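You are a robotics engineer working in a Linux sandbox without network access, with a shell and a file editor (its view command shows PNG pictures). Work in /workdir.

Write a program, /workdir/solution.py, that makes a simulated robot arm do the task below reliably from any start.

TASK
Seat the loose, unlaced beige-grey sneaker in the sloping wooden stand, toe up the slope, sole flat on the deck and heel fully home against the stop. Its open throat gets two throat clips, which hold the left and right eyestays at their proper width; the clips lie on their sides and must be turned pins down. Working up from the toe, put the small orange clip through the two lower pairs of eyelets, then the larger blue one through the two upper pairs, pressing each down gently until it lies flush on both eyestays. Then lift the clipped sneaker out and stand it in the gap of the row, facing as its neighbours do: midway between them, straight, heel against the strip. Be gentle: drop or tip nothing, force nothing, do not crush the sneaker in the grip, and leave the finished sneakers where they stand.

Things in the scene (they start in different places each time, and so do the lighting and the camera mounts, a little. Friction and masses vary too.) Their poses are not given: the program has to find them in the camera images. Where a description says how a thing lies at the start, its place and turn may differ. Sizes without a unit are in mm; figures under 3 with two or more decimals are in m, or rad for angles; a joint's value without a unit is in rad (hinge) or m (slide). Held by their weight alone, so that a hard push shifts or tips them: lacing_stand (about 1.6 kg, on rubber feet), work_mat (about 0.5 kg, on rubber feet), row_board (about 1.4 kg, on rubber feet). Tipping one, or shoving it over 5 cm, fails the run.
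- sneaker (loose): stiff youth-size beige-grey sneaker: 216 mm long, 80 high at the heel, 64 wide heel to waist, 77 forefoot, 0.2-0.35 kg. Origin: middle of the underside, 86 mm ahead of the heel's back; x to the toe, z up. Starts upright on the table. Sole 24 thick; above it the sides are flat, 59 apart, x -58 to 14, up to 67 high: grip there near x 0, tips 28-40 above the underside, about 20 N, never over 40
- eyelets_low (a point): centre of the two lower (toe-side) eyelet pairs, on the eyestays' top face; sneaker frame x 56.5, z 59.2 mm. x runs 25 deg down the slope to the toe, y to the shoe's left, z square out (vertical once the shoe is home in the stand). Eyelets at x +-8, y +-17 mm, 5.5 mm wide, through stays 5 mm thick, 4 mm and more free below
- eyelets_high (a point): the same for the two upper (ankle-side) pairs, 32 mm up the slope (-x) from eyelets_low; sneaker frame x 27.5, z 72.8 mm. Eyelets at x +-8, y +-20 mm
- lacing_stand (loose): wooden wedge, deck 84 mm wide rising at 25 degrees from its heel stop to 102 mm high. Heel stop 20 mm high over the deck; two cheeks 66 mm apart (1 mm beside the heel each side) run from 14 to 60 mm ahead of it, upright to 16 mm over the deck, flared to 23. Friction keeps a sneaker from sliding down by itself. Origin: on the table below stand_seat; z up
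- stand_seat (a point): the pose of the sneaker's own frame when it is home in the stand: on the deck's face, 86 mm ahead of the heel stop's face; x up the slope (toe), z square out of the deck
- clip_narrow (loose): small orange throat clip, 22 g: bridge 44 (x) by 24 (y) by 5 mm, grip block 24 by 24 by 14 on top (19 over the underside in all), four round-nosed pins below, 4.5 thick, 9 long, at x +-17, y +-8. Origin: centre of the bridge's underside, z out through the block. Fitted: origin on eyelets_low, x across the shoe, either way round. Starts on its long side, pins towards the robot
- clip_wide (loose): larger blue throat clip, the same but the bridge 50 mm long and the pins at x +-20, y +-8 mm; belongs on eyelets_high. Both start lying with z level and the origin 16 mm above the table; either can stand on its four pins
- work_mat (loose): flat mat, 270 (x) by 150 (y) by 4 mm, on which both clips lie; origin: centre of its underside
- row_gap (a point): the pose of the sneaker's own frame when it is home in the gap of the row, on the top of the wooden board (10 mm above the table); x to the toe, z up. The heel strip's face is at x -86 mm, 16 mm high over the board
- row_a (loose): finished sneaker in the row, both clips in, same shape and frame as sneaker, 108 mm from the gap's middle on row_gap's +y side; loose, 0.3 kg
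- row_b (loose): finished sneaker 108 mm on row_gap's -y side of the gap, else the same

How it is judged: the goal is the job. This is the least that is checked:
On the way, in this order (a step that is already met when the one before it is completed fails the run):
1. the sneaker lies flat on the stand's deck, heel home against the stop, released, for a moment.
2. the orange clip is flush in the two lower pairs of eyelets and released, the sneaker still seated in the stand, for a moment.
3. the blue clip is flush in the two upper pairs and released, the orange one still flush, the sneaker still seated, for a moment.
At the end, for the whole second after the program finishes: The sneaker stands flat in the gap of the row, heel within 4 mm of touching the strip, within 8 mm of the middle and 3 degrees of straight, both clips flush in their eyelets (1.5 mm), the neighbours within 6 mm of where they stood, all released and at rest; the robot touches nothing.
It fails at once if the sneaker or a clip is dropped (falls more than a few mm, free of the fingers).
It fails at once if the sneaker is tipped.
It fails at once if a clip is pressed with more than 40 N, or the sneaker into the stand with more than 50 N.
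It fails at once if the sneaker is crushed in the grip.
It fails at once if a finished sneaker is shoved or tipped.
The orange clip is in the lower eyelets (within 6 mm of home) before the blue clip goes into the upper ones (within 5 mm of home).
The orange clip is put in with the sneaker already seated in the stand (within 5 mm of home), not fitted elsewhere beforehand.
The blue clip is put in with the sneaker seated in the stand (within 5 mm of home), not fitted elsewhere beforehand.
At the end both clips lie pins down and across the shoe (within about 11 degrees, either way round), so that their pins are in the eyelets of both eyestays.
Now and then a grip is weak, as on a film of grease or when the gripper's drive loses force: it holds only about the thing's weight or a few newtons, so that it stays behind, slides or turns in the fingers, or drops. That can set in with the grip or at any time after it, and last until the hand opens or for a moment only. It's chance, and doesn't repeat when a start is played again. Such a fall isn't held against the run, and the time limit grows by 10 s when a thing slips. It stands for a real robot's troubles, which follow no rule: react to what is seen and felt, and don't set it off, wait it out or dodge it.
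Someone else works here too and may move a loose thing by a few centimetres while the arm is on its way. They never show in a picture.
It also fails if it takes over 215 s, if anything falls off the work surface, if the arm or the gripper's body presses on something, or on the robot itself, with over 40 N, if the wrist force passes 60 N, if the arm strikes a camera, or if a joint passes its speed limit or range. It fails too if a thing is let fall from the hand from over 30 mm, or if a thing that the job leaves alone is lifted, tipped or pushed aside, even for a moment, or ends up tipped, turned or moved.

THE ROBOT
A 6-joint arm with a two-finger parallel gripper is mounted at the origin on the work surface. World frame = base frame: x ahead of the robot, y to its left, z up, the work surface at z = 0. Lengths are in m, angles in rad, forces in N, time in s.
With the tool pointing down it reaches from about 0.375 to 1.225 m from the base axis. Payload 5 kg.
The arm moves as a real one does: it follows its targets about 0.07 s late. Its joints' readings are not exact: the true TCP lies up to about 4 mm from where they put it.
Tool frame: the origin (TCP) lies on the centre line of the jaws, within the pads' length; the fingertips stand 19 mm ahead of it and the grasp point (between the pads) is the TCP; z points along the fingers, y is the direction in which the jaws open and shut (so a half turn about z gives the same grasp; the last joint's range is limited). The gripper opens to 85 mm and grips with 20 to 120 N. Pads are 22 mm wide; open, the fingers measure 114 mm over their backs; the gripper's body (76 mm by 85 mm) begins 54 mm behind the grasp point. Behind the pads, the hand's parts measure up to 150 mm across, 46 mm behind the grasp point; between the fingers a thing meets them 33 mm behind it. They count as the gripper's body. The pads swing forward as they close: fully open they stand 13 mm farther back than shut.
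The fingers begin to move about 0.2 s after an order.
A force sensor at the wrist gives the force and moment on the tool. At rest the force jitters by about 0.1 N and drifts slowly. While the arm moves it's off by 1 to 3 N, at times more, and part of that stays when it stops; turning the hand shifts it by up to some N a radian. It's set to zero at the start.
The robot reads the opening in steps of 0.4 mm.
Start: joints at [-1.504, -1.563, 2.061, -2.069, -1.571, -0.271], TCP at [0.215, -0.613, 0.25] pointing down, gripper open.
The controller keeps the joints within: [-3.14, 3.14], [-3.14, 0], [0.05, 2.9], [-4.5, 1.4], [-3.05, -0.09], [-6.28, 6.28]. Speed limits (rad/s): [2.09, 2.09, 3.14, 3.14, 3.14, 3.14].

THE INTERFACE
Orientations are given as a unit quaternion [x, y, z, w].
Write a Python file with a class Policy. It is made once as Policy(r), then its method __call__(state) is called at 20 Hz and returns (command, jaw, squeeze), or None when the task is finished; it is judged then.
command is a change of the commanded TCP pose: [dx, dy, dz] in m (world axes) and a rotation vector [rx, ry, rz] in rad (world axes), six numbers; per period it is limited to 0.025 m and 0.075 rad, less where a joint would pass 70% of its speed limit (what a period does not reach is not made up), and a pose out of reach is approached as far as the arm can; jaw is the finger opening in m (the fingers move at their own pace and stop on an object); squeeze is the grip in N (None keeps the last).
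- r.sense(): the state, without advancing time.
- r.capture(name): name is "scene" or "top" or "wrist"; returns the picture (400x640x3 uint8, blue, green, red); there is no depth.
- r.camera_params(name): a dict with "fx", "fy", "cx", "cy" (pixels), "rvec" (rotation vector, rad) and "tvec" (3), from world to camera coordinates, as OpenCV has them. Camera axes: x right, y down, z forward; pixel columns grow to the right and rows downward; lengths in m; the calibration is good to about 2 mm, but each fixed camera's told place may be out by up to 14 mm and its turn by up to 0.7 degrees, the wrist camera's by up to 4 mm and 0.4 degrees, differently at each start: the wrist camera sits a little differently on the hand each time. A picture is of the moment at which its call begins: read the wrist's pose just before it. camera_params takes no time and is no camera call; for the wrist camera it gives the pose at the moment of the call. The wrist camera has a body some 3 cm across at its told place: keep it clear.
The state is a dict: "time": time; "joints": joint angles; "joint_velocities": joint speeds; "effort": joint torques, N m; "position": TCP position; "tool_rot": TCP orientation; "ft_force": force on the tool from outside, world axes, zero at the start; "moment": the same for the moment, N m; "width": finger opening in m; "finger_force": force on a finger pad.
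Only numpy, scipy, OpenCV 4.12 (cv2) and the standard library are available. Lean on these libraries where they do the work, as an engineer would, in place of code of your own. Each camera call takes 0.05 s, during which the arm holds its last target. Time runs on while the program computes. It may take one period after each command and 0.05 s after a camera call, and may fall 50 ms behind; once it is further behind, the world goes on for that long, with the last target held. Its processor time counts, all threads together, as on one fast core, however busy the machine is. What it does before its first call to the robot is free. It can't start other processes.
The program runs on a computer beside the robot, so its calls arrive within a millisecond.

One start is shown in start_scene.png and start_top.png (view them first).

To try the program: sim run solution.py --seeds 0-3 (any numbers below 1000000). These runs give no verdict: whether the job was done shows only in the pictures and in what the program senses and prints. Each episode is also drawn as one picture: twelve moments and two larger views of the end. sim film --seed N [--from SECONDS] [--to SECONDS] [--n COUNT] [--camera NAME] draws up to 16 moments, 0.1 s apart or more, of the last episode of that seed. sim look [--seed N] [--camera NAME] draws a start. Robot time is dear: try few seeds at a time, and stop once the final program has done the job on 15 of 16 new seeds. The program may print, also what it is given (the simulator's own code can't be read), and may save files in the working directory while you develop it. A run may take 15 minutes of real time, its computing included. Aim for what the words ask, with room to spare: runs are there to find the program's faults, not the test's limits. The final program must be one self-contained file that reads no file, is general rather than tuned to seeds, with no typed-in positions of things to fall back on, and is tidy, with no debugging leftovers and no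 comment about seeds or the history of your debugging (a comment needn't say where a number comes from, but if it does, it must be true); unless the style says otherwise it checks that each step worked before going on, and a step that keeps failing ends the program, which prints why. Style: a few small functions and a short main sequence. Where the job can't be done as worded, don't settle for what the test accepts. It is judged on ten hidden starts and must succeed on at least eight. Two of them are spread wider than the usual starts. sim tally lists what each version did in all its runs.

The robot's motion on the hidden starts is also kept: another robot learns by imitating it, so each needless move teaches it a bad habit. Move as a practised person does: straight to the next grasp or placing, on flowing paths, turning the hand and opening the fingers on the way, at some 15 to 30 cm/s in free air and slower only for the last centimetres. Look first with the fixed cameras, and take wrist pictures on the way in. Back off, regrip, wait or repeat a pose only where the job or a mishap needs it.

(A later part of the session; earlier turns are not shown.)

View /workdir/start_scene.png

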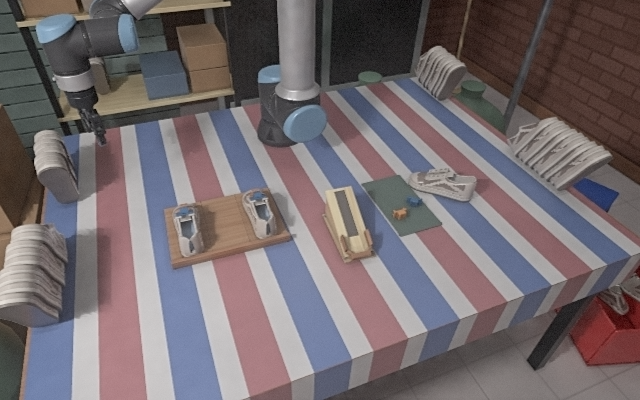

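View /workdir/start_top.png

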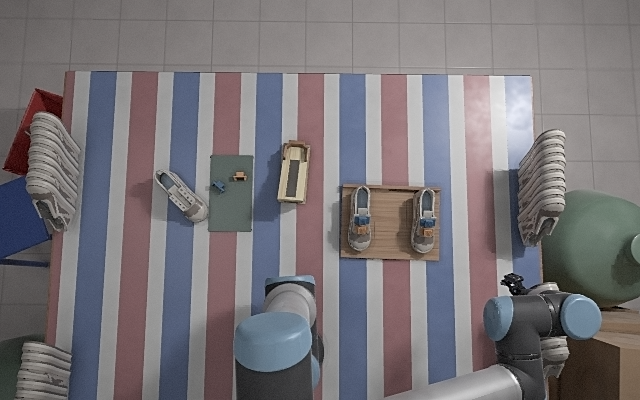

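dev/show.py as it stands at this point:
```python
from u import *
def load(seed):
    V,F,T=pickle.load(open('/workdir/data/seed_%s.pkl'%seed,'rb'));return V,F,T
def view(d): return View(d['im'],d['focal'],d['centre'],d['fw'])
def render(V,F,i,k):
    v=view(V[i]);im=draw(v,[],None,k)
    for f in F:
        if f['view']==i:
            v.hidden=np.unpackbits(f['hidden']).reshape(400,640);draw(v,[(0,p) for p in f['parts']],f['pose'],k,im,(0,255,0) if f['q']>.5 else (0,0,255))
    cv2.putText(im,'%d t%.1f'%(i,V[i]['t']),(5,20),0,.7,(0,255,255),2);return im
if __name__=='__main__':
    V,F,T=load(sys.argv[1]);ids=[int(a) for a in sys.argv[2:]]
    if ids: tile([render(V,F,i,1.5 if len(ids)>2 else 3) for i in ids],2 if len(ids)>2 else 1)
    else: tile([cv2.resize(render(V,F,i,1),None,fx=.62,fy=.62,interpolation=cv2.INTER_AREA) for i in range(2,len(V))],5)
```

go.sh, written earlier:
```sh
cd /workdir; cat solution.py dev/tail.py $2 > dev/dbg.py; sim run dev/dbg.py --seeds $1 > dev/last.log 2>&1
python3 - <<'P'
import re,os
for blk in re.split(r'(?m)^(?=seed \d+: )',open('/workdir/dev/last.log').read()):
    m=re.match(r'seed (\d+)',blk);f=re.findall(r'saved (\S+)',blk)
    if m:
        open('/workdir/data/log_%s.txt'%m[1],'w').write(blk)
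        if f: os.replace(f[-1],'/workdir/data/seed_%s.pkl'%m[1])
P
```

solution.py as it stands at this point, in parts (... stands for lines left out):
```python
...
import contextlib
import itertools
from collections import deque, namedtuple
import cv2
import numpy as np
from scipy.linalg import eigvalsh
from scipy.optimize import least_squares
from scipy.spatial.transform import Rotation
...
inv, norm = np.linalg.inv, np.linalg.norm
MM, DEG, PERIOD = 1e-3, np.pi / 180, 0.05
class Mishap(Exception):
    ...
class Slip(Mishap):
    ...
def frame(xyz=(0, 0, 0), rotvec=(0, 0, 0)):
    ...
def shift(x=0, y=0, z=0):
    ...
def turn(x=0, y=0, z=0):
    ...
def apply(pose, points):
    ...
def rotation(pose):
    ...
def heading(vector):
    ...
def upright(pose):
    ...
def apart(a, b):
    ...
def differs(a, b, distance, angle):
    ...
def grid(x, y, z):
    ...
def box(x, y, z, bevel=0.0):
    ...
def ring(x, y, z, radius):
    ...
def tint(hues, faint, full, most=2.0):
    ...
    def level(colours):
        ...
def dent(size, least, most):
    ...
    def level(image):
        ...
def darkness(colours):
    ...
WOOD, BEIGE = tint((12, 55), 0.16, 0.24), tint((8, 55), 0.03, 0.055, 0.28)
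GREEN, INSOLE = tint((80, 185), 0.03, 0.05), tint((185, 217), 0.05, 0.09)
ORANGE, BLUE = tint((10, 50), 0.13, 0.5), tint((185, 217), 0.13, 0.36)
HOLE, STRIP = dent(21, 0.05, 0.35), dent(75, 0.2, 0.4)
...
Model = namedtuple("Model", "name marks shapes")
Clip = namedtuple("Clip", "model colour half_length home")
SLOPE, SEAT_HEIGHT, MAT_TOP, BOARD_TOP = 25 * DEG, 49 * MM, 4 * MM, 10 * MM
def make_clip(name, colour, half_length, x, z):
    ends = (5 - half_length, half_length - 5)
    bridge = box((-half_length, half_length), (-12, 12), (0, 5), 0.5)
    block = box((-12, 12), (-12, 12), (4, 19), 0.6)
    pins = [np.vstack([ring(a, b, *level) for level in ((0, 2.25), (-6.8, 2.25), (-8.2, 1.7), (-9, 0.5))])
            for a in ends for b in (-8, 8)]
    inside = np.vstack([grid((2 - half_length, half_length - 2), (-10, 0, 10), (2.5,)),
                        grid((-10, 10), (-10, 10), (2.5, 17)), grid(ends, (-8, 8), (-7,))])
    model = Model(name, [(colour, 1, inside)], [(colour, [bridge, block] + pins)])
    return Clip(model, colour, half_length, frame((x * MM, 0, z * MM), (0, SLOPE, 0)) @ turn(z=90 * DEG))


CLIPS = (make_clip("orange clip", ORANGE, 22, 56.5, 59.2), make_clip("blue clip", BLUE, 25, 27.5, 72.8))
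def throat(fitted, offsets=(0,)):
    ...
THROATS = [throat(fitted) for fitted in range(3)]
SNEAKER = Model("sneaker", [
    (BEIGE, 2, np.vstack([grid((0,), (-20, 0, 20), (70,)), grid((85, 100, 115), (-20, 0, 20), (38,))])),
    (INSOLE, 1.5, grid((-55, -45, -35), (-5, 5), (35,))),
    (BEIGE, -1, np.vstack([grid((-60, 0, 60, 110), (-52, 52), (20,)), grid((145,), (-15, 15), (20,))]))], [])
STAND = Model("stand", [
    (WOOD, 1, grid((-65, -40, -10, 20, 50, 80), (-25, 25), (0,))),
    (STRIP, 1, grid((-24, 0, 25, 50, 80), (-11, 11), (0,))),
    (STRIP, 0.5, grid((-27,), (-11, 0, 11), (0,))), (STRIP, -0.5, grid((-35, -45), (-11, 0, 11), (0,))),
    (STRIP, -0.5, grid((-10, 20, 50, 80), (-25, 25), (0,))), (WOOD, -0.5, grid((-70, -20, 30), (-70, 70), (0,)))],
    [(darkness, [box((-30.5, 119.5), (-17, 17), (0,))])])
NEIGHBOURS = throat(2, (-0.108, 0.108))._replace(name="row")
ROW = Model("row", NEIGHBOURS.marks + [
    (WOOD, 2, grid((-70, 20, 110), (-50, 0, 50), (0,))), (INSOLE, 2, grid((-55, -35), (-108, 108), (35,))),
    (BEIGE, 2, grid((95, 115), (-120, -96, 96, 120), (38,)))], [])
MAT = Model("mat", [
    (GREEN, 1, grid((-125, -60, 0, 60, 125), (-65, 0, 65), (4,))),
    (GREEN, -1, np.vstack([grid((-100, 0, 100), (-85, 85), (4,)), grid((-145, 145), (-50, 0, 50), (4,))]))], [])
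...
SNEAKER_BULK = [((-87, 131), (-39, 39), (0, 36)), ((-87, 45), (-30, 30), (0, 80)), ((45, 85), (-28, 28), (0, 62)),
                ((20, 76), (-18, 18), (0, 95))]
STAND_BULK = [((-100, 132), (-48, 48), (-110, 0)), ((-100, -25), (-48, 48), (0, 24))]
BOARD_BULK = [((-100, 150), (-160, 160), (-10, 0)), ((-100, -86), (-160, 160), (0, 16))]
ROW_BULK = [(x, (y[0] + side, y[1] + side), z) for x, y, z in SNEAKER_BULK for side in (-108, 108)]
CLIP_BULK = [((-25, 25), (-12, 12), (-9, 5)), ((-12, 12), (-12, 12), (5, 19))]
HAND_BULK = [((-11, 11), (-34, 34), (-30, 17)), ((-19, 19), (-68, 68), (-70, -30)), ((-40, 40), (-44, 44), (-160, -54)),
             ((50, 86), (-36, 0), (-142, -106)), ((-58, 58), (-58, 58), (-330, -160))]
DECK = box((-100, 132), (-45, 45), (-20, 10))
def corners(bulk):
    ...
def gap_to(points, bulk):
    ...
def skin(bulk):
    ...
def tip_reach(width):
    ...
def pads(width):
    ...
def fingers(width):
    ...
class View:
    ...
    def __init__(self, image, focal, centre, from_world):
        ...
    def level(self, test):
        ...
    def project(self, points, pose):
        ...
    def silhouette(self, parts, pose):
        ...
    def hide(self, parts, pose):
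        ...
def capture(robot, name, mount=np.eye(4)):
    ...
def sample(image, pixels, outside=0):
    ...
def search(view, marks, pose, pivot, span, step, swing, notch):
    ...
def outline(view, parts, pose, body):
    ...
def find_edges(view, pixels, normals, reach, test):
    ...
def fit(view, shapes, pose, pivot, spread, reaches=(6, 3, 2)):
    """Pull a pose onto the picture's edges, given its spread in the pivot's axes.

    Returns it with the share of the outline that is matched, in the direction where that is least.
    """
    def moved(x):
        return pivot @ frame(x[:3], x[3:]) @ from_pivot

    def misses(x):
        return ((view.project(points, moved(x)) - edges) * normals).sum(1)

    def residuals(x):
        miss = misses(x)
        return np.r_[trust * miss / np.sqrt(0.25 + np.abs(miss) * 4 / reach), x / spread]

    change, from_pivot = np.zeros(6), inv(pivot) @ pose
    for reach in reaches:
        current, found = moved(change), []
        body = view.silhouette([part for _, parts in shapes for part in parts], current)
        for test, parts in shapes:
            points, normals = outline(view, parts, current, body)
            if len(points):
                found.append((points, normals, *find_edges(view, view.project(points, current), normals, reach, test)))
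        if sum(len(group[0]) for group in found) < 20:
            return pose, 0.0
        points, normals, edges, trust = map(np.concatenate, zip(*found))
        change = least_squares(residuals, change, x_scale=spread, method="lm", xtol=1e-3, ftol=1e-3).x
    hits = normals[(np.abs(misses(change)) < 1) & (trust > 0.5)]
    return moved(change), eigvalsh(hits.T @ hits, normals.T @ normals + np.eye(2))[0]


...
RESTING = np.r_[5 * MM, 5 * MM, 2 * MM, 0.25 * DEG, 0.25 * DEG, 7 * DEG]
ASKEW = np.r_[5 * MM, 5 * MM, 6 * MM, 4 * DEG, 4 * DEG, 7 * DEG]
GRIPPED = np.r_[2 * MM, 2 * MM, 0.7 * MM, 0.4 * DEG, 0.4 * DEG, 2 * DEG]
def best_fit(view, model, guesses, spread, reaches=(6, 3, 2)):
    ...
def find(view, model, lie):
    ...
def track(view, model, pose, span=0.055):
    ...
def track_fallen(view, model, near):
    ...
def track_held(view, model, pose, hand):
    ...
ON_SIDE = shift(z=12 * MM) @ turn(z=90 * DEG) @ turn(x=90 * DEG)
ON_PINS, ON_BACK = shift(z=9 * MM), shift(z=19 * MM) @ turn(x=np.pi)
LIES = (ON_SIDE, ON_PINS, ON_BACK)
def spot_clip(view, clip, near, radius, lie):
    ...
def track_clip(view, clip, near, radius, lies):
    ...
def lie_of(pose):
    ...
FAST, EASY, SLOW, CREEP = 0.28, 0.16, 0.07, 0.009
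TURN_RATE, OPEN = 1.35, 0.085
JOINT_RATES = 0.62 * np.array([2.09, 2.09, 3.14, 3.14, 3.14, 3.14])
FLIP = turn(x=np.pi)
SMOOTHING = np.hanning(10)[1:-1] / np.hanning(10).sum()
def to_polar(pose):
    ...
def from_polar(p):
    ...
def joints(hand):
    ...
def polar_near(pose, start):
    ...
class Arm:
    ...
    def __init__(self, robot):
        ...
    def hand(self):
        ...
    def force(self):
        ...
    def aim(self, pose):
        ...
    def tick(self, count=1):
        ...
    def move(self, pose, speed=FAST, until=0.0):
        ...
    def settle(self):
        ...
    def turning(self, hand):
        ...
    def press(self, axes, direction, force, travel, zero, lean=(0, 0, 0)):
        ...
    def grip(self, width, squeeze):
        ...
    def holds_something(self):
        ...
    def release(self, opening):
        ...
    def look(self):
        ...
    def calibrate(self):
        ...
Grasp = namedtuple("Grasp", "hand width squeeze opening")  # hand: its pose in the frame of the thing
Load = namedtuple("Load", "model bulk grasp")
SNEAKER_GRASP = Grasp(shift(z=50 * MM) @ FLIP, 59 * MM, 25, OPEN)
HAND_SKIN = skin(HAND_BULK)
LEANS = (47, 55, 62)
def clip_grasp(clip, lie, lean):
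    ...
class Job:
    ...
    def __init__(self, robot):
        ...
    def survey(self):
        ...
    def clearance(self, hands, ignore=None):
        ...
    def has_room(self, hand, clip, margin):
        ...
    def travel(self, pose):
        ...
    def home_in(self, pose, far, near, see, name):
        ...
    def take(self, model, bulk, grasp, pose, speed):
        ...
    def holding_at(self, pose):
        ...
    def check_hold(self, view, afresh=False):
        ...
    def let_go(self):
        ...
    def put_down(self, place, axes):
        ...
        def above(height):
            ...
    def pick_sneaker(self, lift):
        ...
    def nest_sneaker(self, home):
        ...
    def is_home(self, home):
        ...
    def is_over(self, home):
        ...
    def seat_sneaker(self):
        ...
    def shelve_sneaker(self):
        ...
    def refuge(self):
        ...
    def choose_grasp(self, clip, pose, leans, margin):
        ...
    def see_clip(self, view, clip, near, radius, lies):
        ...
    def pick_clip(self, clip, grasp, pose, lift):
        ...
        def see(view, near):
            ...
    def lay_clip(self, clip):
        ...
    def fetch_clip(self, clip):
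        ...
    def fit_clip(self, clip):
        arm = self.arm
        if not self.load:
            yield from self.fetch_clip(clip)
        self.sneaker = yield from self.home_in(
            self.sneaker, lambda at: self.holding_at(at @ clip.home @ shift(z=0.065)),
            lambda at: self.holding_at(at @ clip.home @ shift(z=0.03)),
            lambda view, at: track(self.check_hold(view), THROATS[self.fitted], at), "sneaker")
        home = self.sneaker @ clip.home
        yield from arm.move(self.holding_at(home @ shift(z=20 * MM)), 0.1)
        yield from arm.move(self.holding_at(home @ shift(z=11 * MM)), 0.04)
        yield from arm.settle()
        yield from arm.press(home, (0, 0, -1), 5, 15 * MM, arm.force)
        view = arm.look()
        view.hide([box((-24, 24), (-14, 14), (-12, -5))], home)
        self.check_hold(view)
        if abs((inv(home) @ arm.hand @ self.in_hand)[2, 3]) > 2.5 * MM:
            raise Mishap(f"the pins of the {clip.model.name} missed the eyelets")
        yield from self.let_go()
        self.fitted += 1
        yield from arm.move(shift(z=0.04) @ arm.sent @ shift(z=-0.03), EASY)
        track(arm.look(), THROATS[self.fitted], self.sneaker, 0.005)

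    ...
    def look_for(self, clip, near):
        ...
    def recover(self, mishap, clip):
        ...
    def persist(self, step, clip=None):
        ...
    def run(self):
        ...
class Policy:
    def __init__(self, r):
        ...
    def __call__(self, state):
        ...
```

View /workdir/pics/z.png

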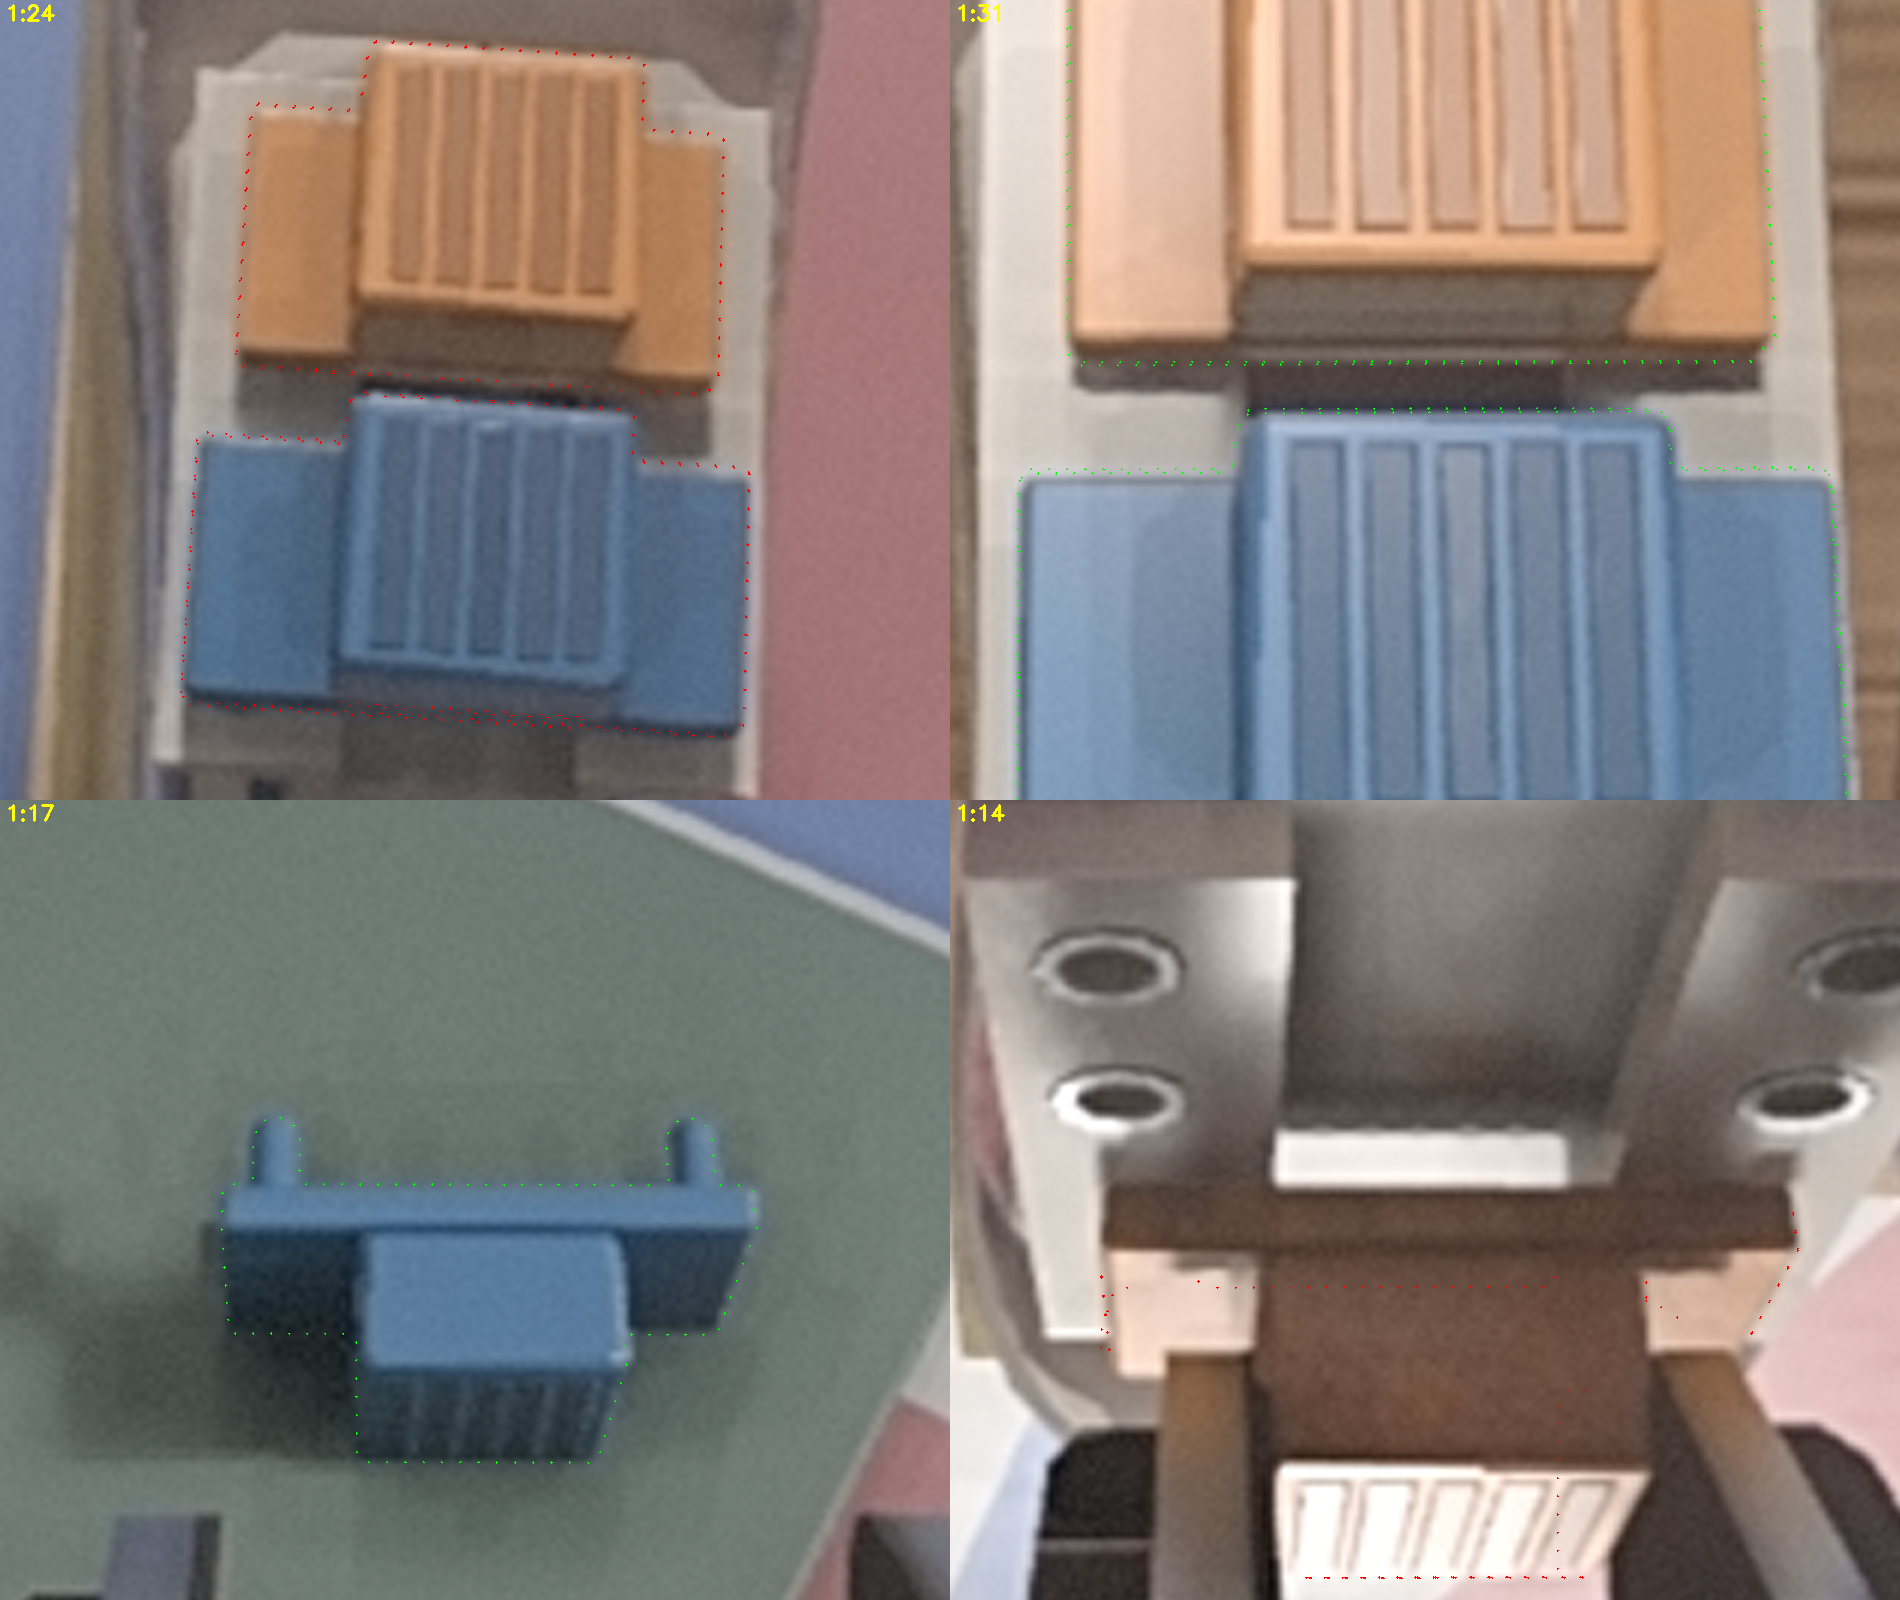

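```bash
cd /workdir; cat > dev/t10.py <<'E'
from show import *
def parts(h,b,e):
    ends=(5-h,h-5)
    pins = [np.vstack([ring(a, c, *level) for level in ((0, 2.25-e), (-6.8, 2.25-e), (-8.2+e, 1.7-e), (-9+e, 0.5))]) for a in ends for c in (-8, 8)]
    return [box((-h+e,h-e),(-12+e,12-e),(e,5-e),b),box((-12+e,12-e),(-12+e,12-e),(3,19-e),b)]+pins
V,F,T=load(1)
def best(i,n=None): return max([f for f in F if f['view']==i and (n is None or len(f['parts'])==n)],key=lambda f:f['q'])
for b,e in ((.5,0),(.8,0),(1.1,0),(.5,.15),(.8,.15),(.8,.3)):
    r=[]
    for i,h,col in((9,22,ORANGE),(10,22,ORANGE),(16,25,BLUE),(17,25,BLUE)):
        f=best(i);v=view(V[i]);v.hidden=np.unpackbits(f['hidden']).reshape(400,640)
        P=f['pose'].copy();P[2,3]=.016
        P,q=fit(v,[(col,parts(h,b,e))],P,upright(P),RESTING,(6,3,2));r+=[P[2,3]/MM,q]
    for i in (23,24,25,26,31):
        f=best(i);v=view(V[i]);v.hidden=np.unpackbits(f['hidden']).reshape(400,640)
        sh=[(c.colour,[apply(c.home,p) for p in parts(c.half_length,b,e)[:2]]) for c in CLIPS]
        P,q=fit(v,sh,f['start'],upright(f['start']),RESTING);r+=[P[2,3]/MM,q]
    print(b,e,np.array(r))
E
python3 dev/t10.py
```

```text
0.5 0 [14.71  0.78 15.02  0.75 14.79  0.78 13.61  0.86 47.28  0.39 48.22  0.49 47.73  0.53 47.73  0.61  8.42  0.74]
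0.8 0 [15.65  0.78 15.67  0.79 15.21  0.84 14.41  0.79 48.22  0.44 48.66  0.56 47.89  0.47 48.31  0.59  8.93  0.8 ]
1.1 0 [16.04  0.81 16.38  0.77 15.71  0.85 15.38  0.81 48.78  0.5  48.91  0.54 48.28  0.5  48.24  0.52  9.62  0.9 ]
0.5 0.15 [16.34  0.84 16.37  0.74 16.13  0.79 15.11  0.86 48.94  0.52 49.48  0.52 49.05  0.46 48.79  0.55  9.55  0.8 ]
0.8 0.15 [16.79  0.81 17.    0.84 15.87  0.8  15.93  0.84 49.59  0.57 49.66  0.42 48.96  0.38 49.1   0.4  10.24  0.84]
0.8 0.3 [17.27  0.77 18.42  0.76 17.36  0.8  17.19  0.77 50.69  0.39 50.18  0.29 49.96  0.33 50.24  0.43 11.13  0.77]
```

```bash
cd /workdir; python3 - <<'E'
s=open('/workdir/solution.py').read()
def rep(a,b):
    global s
    assert a in s,a
    s=s.replace(a,b)
rep("(0, 5), 0.5)","(0, 5), 1.15)");rep("(4, 19), 0.6)","(3, 19), 1.15)")
rep("np.abs(misses(change)) < 1)","np.abs(misses(change)) < 1.4)")
rep("view.hide([box((-24, 24), (-14, 14), (-12, -5))], home)","view.hide([pin for pin in clip.model.shapes[0][1][2:] if pin[0, 1] > 0], home)")
open('/workdir/solution.py','w').write(s)
E
time bash dev/go.sh 2-5; cat dev/last.log
```

```text
seed 2: stopped at 16.91 s: the force at the wrist passed 60 N (16.91 s, 0.64 s of it while the program computed)
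  peaks (forces smoothed over 0.04 s; joint_speed as a share of its limit): {'wrist_N': 60.18, 'joint_speed': 0.25}; upsets: ['sneaker was moved 19 mm at 4.7 s']
  printed:
    4.92  track sneaker v2 s1.00 q0.72 [-10.2  -2.9   0.7] [ 0.  -0.  -3.8] z0.7 43ms
    5.33  track sneaker v3 s1.00 q0.76 [0.3 1.6 0.3] [ 0.  -0.   0.2] z1.1 47ms
    6.58  grip w58.4 f29.6 off [-0.1 -0.  -0.1] [ 0. -0.  0.] F [-0.4 -0.4  1.7] q [ 0.4 -1.3  2.2 -2.5 -1.6  3.1]
    7.08  held sneaker v4 s1.00 q0.80 [-0.4  0.1 -0.6] [-0.2  0.3  0. ] 7ms
    8.68  held sneaker v5 s1.00 q0.70 [ 0.2 -0.1 -0.1] [-0.  -0.2  0.1] 7ms
    8.68  track stand v5 s0.97 q0.46 None 50ms
    8.97  held sneaker v6 s0.97 q0.69 [ 0.1 -0.1  0. ] [-0.1 -0.1  0.1] 12ms
    8.97  track stand v6 s0.93 q0.95 [ 7.2  5.5 -7.7] [0.1 0.1 0.4] z45.1 43ms
    9.53  held sneaker v7 s0.93 q0.69 [ 0.6 -0.1 -0.4] [-0.1 -0.5  0.2] 7ms
    10.78  press (-1, 0, 0) True moved [-2.  0.  0.] F [4.1 0.1 1.7] lag [-0.3 -0.1 -0.6]
    10.82  press (0, 0, -1) True moved [-0.2  0.  -0.1] F [12.7  0.2  8.8] lag [-0.  -0.1 -0.8]
    11.68  track sneaker v8 s1.00 q0.66 [0.5 0.6 0.7] [ 0.3 -0.   0.5] z51.0 43ms
    11.7 s: the sneaker is not home; trying again
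    13.74  track sneaker v10 s1.00 q0.70 [0.3 0.4 1.3] [ 0.2 -0.   0.3] z45.0 43ms
    14.14  track sneaker v11 s1.00 q0.71 [0.6 0.3 2. ] [-0.1  0.  -0.2] z47.0 43ms
    15.34  grip w58.8 f28.3 off [-0.  -0.  -0.1] [-0. -0.  0.] F [-0.9  0.3  3.2] q [-0.4 -1.4  2.2 -1.9 -1.7  2.9]
    15.84  held sneaker v12 s1.00 q0.71 [0.8 0.3 0.5] [ 0.2 -0.8  0.5] 11ms
    16.09  held sneaker v13 s1.00 q0.69 [ 0.1  0.1 -0.2] [ 0.1 -0.1  0. ] 7ms
    saved /workdir/data/run_412409204998.pkl
seed 3: ran (47.15 s, 0.4 s of it while the program computed)
  peaks (forces smoothed over 0.04 s; joint_speed as a share of its limit): {'wrist_N': 18.39, 'joint_speed': 0.57}; upsets: ['sneaker was moved 25 mm at 4.8 s']
  printed:
    5.55  track sneaker v2 s1.00 q0.90 [-35.5  10.1   0.1] [-0.  -0.   3.2] z0.1 50ms
    5.85  track sneaker v3 s1.00 q0.92 [ 0.2 -0.1  0.2] [ 0.  -0.  -0.3] z0.3 40ms
    6.25  track sneaker v4 s1.00 q0.92 [-0.  -0.3 -0.4] [-0.  0. -0.] z-0.2 39ms
    7.50  grip w58.8 f29.5 off [ 0.  -0.1 -0.1] [0. 0. 0.] F [0.  0.2 1.3] q [ 0.6 -1.2  2.1 -2.4 -1.6  1.4]
    8.00  held sneaker v5 s1.00 q0.86 [ 0.2 -0.1  0.4] [ 0.1  0.1 -0. ] 7ms
    10.25  held sneaker v6 s1.00 q0.74 [ 0.1  0.  -0. ] [-0.1 -0.1  0. ] 9ms
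    10.25  track stand v6 s0.93 q0.86 [-3.  -8.8  2.5] [-1.9  0.1 -3.6] z50.0 43ms
    10.50  held sneaker v7 s0.93 q0.70 [ 0.1  0.  -0. ] [-0.1 -0.1  0. ] 7ms
    10.50  track stand v7 s0.89 q0.90 [-0.  -0.1 -0.2] [-0.2  0.1  0.1] z49.8 47ms
    11.00  held sneaker v8 s0.89 q0.68 [ 0.2 -0.  -0.1] [-0.1 -0.2  0.1] 7ms
    12.60  press (-1, 0, 0) True moved [-4.3 -0.  -0. ] F [ 3.5 -0.7  1.2] lag [-0.6  0.2  0.2]
    13.10  press (0, 0, -1) True moved [-0.2  0.1 -3.2] F [ 9.2 -1.8  8.3] lag [-0.1  0.1 -0.3]
    13.95  track sneaker v9 s1.00 q0.66 [ 0.3 -0.4  0.5] [-0.1  0.  -0.1] z51.2 43ms
    15.35  see orange clip v10 s1.00 q0.96 [ 8.5 -0.7  2.1] [-0.  -1.6 -0. ] z15.3 51ms
    15.90  see orange clip v11 s1.00 q0.93 [ 0.   0.4 -0.5] [-0.1 -0.2 -0. ] z15.7 50ms
    17.10  grip w22.9 f39.7 off [-0.1  0.  -0.1] [ 0. -0. -0.] F [-1.8 -1.3  4.1] q [ 0.2 -1.4  2.5 -2.6 -1.6  3. ]
    17.30  held orange clip v12 s1.00 q0.89 [-0.   0.7 -0.3] [ 0.  -0.1 -0.1] 10ms
    18.70  press (0, 0, -1) True moved [ 0.1  0.  -2.8] F [-4.3 -0.2 10.5] lag [-0.  -0.  -0.6]
    19.90  see orange clip v13 s1.00 q0.89 [-0.5 -0.2  0.2] [ 0.   0.1 -0. ] z16.2 47ms
    20.40  see orange clip v14 s1.00 q0.88 [-0.   0.4  0. ] [-0.1  0.1 -0. ] z16.5 45ms
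    21.60  grip w22.5 f39.0 off [ 0.  -0.  -0.1] [ 0. -0.  0.] F [-0.4  0.8  2.7] q [ 0.5 -1.2  2.1 -1.8 -2.   2.7]
    21.85  held orange clip v15 s1.00 q0.90 [ 0.1 -0.5 -0.4] [-1.  -0.2 -0. ] 7ms
    23.75  held orange clip v16 s1.00 q0.85 [ 0.1 -1.2 -0.5] [ 1.  -0.2 -0.1] 11ms
    23.75  track sneaker v16 s1.00 q0.81 [-0.4  0.8 -0.8] [0.1 0.1 0.2] z50.3 39ms
    24.05  held orange clip v17 s1.00 q0.82 [ 0.2 -1.4 -0.5] [ 0.7 -0.2 -0.1] 7ms
    24.05  track sneaker v17 s1.00 q0.84 [ 0.   0.4 -0.2] [ 0.1  0.  -0. ] z50.2 38ms
    26.35  press (0, 0, -1) True moved [  0.    0.  -11.9] F [-1.5  0.9  9.7] lag [ 0.  -0.  -0.6]
    26.35  held orange clip v18 s1.00 q0.86 [ 0.2 -1.2 -0.5] [0.  0.1 0. ] 7ms
    27.15  track sneaker v19 s0.98 q0.74 [-0.3  0.  -1. ] [-0.3  0.1 -0.5] z49.2 41ms
    28.55  see blue clip v20 s0.98 q0.87 [ -4.3   0.5 -10.4] [-0.  -2.8 -0.1] z16.5 46ms
    29.10  see blue clip v21 s0.98 q0.91 [-0.   0.1  0. ] [-0.   0.2  0. ] z16.6 49ms
    30.30  grip w22.5 f39.5 off [ 0.1  0.  -0. ] [-0.  0. -0.] F [-2.3 -1.4  3.4] q [-0.3 -1.3  2.6 -2.9 -0.8 -1.5]
    30.60  held blue clip v22 s0.98 q0.93 [ 0.3 -0.7 -0.4] [0.3 0.2 0.2] 11ms
    32.15  held blue clip v23 s0.98 q0.91 [-0.1  0.5 -0. ] [-0.1 -0.3 -0.1] 11ms
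    32.15  track sneaker v23 s0.62 q0.74 [ 0.6  0.3 -2.6] [-0.2  0.1 -0.2] z48.1 42ms
    32.45  held blue clip v24 s0.62 q0.97 [-0.1  0.1 -0.1] [-0.6 -0.3 -0.1] 11ms
    32.45  track sneaker v24 s1.00 q0.71 [-0.4 -0.2  0.5] [0.1 0.1 0.3] z48.4 38ms
    34.55  press (0, 0, -1) True moved [-0.1  0.4 -9.8] F [-2.   1.2 11.7] lag [-0.  -0.1 -0.5]
    34.55  held blue clip v25 s1.00 q0.91 [-0.2  0.8  0.1] [-1.6 -0.1 -0.1] 4ms
    35.35  track sneaker v26 s1.00 q0.89 [-0.  -0.4  0.6] [ 0.1 -0.1 -0. ] z48.9 27ms
    37.80  track sneaker v27 s1.00 q0.80 [-1.  -0.7  0.3] [0.3 0.1 0.4] z48.2 35ms
    38.20  track sneaker v28 s1.00 q0.85 [-0.1 -0.1 -1.4] [0.1 0.2 0. ] z46.9 35ms
    39.45  grip w58.8 f29.0 off [-0.  -0.1 -0.1] [ 0. -0.  0.] F [-0.  -1.   2.2] q [-0.4 -1.5  2.3 -2.  -1.8  2.6]
    39.85  held sneaker v29 s1.00 q0.76 [ 0.2 -0.8  1.4] [-0.1  0.1  0.1] 11ms
    41.40  held sneaker v30 s1.00 q0.78 [0.9 0.1 1.5] [ 0.  -0.2 -0. ] 11ms
    41.40  track row v30 s0.55 q0.77 [  1.6 -20.9   0.5] [-0.1 -0.1 -0.8] z10.5 47ms
    41.75  held sneaker v31 s0.55 q0.76 [ 1.7  0.9 -0. ] [ 0.6 -1.1  0.4] 11ms
    41.75  track row v31 s1.00 q0.79 [ 0.1 -0.3 -0.4] [ 0.1 -0.   0. ] z10.1 43ms
    42.20  held sneaker v32 s1.00 q0.78 [1.5 1.1 0.3] [ 0.7 -0.9  0.3] 11ms
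    43.70  press (-1, 0, 0) True moved [-4.1  0.   0. ] F [3.8 0.6 0.9] lag [-0.8  0.1  0.2]
    44.55  press (0, 0, -1) True moved [-0.4  0.2 -4.5] F [ 3.3 -1.8  9.5] lag [-0.  -0.1 -0.3]
    45.40  track sneaker v33 s1.00 q0.85 [-0.1 -0.8 -0.3] [0.1 0.  0.1] z9.0 34ms
    saved /workdir/data/run_456243156005.pkl
seed 4: ran (51.65 s, 0.55 s of it while the program computed)
  peaks (forces smoothed over 0.04 s; joint_speed as a share of its limit): {'wrist_N': 13.7, 'joint_speed': 0.46}
  printed:
    5.21  track sneaker v2 s1.00 q0.65 [-3.1  0.9  0.2] [-0.  -0.  -5.8] z0.2 43ms
    5.61  track sneaker v3 s1.00 q0.75 [ 0.1 -0.3  0.1] [-0.  -0.1  0.3] z0.3 48ms
    6.86  grip w58.8 f28.7 off [-0.2  0.  -0.2] [-0. -0.  0.] F [0.4 1.8 2.2] q [ 0.4 -1.3  2.1 -2.5 -1.6  3.3]
    7.36  held sneaker v4 s1.00 q0.61 [ 0.1  0.3 -1. ] [ 0.2 -0.4  0.3] 11ms
    8.71  held sneaker v5 s1.00 q0.70 [-0.3 -0.2  0.4] [-0.2  0.2 -0.5] 11ms
    8.71  track stand v5 s0.90 q0.96 [-8.8  2.3  4.2] [-1.3  0.1 -2.6] z49.1 46ms
    9.06  held sneaker v6 s0.90 q0.65 [-0.5 -0.2  0.5] [-0.2  0.4 -0.5] 7ms
    9.06  track stand v6 s0.85 q0.97 [-0.1 -0.3  0.3] [-0.1  0.2  0.2] z49.3 39ms
    9.51  held sneaker v7 s0.85 q0.58 [-0.4 -0.2  0.4] [-0.2  0.3 -0.5] 11ms
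    11.01  press (-1, 0, 0) True moved [-4.2 -0.   0. ] F [ 4.8 -0.3  1.2] lag [-0.7  0.   0.2]
    11.56  press (0, 0, -1) True moved [-0.2  0.  -3.4] F [10.1 -0.2  9. ] lag [-0.2 -0.  -0.2]
    12.41  track sneaker v8 s1.00 q0.76 [ 0.3 -0.3 -0.6] [-0.1 -0.  -0.1] z49.5 38ms
    13.26  see orange clip v9 s1.00 q0.87 [-1.6 -0.2  7.8] [-0. -8. -0.] z15.8 62ms
    13.76  see orange clip v10 s1.00 q0.90 [0.  1.3 0.4] [ 0. -0.  0.] z17.1 52ms
    14.96  grip w22.5 f39.1 off [ 0.  -0.  -0.1] [-0. -0.  0.] F [1.4 1.6 2.5] q [ 0.1 -1.   1.8 -1.6 -1.6  3.1]
    15.2 s: the grip has given way; trying again
    15.56  held orange clip v11 s1.00 q0.97 [-0.3 -2.6 -0.1] [-4.   0.1 -0. ] 11ms
    17.11  press (0, 0, -1) True moved [ 0.2  0.  -4.5] F [ 2.  -0.1  6.6] lag [-0.1  0.  -0.7]
    18.61  see orange clip v12 s1.00 q0.95 [10.8 -0.5 28.9] [-102.1 -102.2   40.1] z16.8 135ms
    18.88  see orange clip v13 s1.00 q0.92 [ 0.  -0.1 -0. ] [0.  0.2 0. ] z16.7 47ms
    19.38  see orange clip v14 s1.00 q0.96 [ 0.   0.  -0.1] [ 0.  -0.2 -0. ] z16.7 47ms
    20.57  grip w22.5 f39.1 off [ 0.  -0.  -0.2] [ 0. -0.  0.] F [1.5 1.7 2.8] q [ 0.  -1.   1.8 -1.6 -1.5  3.2]
    20.7 s: the grip has given way; trying again
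    21.12  held orange clip v15 s1.00 q0.92 [-0.3 -2.3  0. ] [-4.1  0.1 -0. ] 7ms
    22.68  press (0, 0, -1) True moved [ 0.2  0.  -4.6] F [2.  0.1 7.2] lag [-0.2  0.  -0.5]
    24.18  see orange clip v16 s1.00 q0.89 [11.  -0.5 28.4] [-102.2 -102.2   39.9] z16.9 142ms
    24.45  see orange clip v17 s1.00 q0.93 [ 0. -0.  0.] [ 0.  -0.1 -0. ] z16.8 53ms
    24.95  see orange clip v18 s1.00 q0.92 [ 0.1  0.1 -0.1] [ 0.  -0.3 -0. ] z16.9 45ms
    26.15  grip w22.5 f39.1 off [ 0.  -0.  -0.2] [-0. -0. -0.] F [1.7 1.6 2.6] q [ 0.  -1.   1.8 -1.6 -1.5  3.2]
    26.45  held orange clip v19 s1.00 q0.95 [-0.2 -0.4 -0.6] [ 0.1 -0.2 -0.2] 11ms
    28.80  held orange clip v20 s1.00 q0.89 [ 0.4 -0.2 -0.1] [ 0.2 -0.1  0.1] 7ms
    28.80  track sneaker v20 s1.00 q0.78 [0.6 0.7 0. ] [ 0.1 -0.1  0.2] z49.8 43ms
    29.10  held orange clip v21 s1.00 q0.90 [0.4 0.  0.2] [-0.1 -0.1  0.1] 7ms
    29.10  track sneaker v21 s1.00 q0.86 [ 0.1  0.3 -0.1] [-0.1  0.  -0.2] z49.8 35ms
    31.35  press (0, 0, -1) True moved [ -0.1   0.2 -11.2] F [-0.8 -0.1 12.1] lag [ 0.  -0.1 -0.5]
    31.35  held orange clip v22 s1.00 q0.91 [ 0.3 -1.8 -0.4] [-1.6 -0.2 -0.1] 7ms
    32.15  track sneaker v23 s0.98 q0.73 [-0.1  0.2 -0.2] [-0.5  0.1 -0.7] z49.5 31ms
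    33.50  see blue clip v24 s0.98 q0.72 [-6.1 -1.1 -5.3] [ 0.  -2.6  0. ] z14.9 50ms
    34.05  see blue clip v25 s0.98 q0.80 [-0.2  0.8 -0.2] [-0.1  0.6 -0. ] z15.8 47ms
    35.25  grip w22.5 f39.6 off [ 0.1 -0.  -0.1] [0. 0. 0.] F [-1.5  0.8  3. ] q [ 0.5 -1.2  2.5 -3.1 -2.3  1.3]
    35.50  held blue clip v26 s0.98 q0.80 [ 0.3 -0.7 -0.3] [-1.9 -0.2 -0.1] 10ms
    37.00  held blue clip v27 s0.98 q0.87 [-0.2 -0.4 -0.3] [ 1.6 -0.2 -0.1] 7ms
    37.00  track sneaker v27 s1.00 q0.86 [-0.2 -0.  -0.2] [-0.1  0.  -0.2] z49.5 43ms
    37.30  held blue clip v28 s1.00 q0.90 [-0.1 -0.5 -0.1] [ 0.8 -0.1 -0.1] 7ms
    37.30  track sneaker v28 s0.89 q0.82 [ 0.7  0.3 -1.3] [-0.1  0.  -0.1] z48.6 41ms
    39.40  press (0, 0, -1) True moved [-0.3  0.3 -9.9] F [-1.6  2.3  6. ] lag [ 0.  -0.1 -0.6]
    39.40  held blue clip v29 s0.89 q0.79 [-0.1 -0.2 -0.4] [ 1.2 -0.2 -0.1] 7ms
    40.20  track sneaker v30 s0.99 q0.88 [ 0.5 -0.5  0. ] [ 0.4 -0.2  0.7] z48.8 33ms
    42.65  track sneaker v31 s1.00 q0.85 [-1.4 -0.3  0.1] [ 0.4 -0.   0.8] z48.1 31ms
    43.05  track sneaker v32 s1.00 q0.81 [ 0.2 -0.2  0.1] [-0.   0.  -0.2] z48.3 31ms
    44.30  grip w58.8 f29.5 off [-0.   0.  -0.2] [-0. -0. -0.] F [1.3 2.9 2.8] q [-0.2 -1.4  2.1 -1.9 -1.6 -3.2]
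    44.70  held sneaker v33 s1.00 q0.81 [-0.5  1.   2.1] [ 0.5  0.7 -0. ] 11ms
    46.15  held sneaker v34 s1.00 q0.87 [ 0.4  0.3 -0.3] [ 0.3 -0.   0.1] 7ms
    46.15  track row v34 s0.50 q0.82 [-14.1   8.7   0.2] [-0.   0.1  0.5] z10.2 43ms
    46.45  held sneaker v35 s0.50 q0.88 [ 0.4  0.5 -0.5] [ 0.3 -0.1 -0.1] 7ms
    46.45  track row v35 s0.87 q0.77 [ 0.3 -0.4 -0. ] [-0.  -0.   0.1] z10.2 47ms
    46.90  held sneaker v36 s0.87 q0.85 [ 0.5  0.4 -0.5] [ 0.3 -0.1  0.1] 7ms
    48.50  press (-1, 0, 0) True moved [-4.6  0.   0. ] F [3.9 0.5 1.1] lag [-0.8  0.1  0.2]
    49.05  press (0, 0, -1) True moved [ 0.1 -0.  -3.5] F [ 8.4 -2.4  9.6] lag [-0.5  0.2 -0.1]
    49.90  track sneaker v37 s1.00 q0.82 [ 0.2 -1.6 -1.2] [ 0.1 -0.1  0.2] z9.2 35ms
    saved /workdir/data/run_465580994079.pkl
seed 5: stopped at 18.73 s: the force at the wrist passed 60 N (18.73 s, 0.62 s of it while the program computed)
  peaks (forces smoothed over 0.04 s; joint_speed as a share of its limit): {'wrist_N': 60.46, 'joint_speed': 0.31}
  printed:
    5.33  track sneaker v2 s1.00 q0.82 [-8.3 -4.9 -0.3] [-0.   0.   3.2] z-0.3 45ms
    5.78  track sneaker v3 s1.00 q0.88 [ 0.  -0.4 -0.2] [0.  0.  0.1] z-0.5 43ms
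    7.03  grip w58.8 f29.0 off [-0.1 -0.1 -0.1] [ 0. -0.  0.] F [0.4 0.1 1.7] q [ 0.6 -1.3  2.2 -2.5 -1.6  1.9]
    7.53  held sneaker v4 s1.00 q0.74 [0.3 0.  0.4] [ 0.  -0.2 -0. ] 7ms
    9.43  held sneaker v5 s1.00 q0.77 [ 0.1 -0.   0.2] [-0.1 -0.1  0.1] 7ms
    9.43  track stand v5 s0.93 q0.95 [ 1.9  1.4 -5.7] [0.5 0.1 1.4] z44.7 47ms
    9.73  held sneaker v6 s0.93 q0.78 [-0.1  0.1  0.3] [-0.   0.1  0.1] 12ms
    9.73  track stand v6 s0.90 q0.94 [ 0.3 -1.4  1.2] [0.  0.  0.1] z45.9 44ms
    10.23  held sneaker v7 s0.90 q0.78 [0.1 0.1 0. ] [-0.  -0.1  0.1] 11ms
    11.63  press (-1, 0, 0) True moved [-2.4 -0.1 -0.1] F [ 5.  -2.8  0.4] lag [ 0.3  0.4 -1.5]
    11.73  press (0, 0, -1) True moved [-0.2 -0.1 -0.2] F [ 9.7 -2.8  8.1] lag [ 0.7  0.4 -1.9]
    12.58  track sneaker v8 s1.00 q0.65 [1.2 1.6 1.7] [-0.7 -0.1 -1.5] z53.3 43ms
    12.6 s: the sneaker is not home; trying again
    14.62  track sneaker v10 s1.00 q0.77 [ 0.2 -0.1  0.9] [ 0.2 -0.   0.4] z57.7 43ms
    15.03  track sneaker v11 s1.00 q0.68 [-0.   0.4 -0.3] [-0.5  0.  -0.9] z57.4 49ms
    16.27  grip w59.2 f26.2 off [-0.1  0.2 -0.3] [-0. -0. -0.] F [2.1 0.9 4.9] q [-0.2 -1.4  2.2 -1.9 -1.5  3.2]
    16.77  held sneaker v12 s1.00 q0.66 [  6.5   0.8 -10.9] [-0.1 -6.   0.6] 59ms
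    16.8 s: the sneaker has slipped in the fingers; trying again
    17.23  held sneaker v13 s1.00 q0.64 [-0.8 -0.2  0.5] [-0.2  0.7  0. ] 7ms
    saved /workdir/data/run_410844197421.pkl
    18.73  press (0, 0, -1) True moved [-0.5 -0.  -2.5] F [ 0.5 -0.1  6. ] lag [ 2.8  0.2 -5.7]
seed 2 drawn, picture: /workdir/pics/film_25_2.png
seed 3 drawn, picture: /workdir/pics/film_25_3.png
seed 4 drawn, picture: /workdir/pics/film_25_4.png
seed 5 drawn, picture: /workdir/pics/film_25_5.png
4 run

real	1m30.460s
user	0m0.058s
sys	0m0.011s
```

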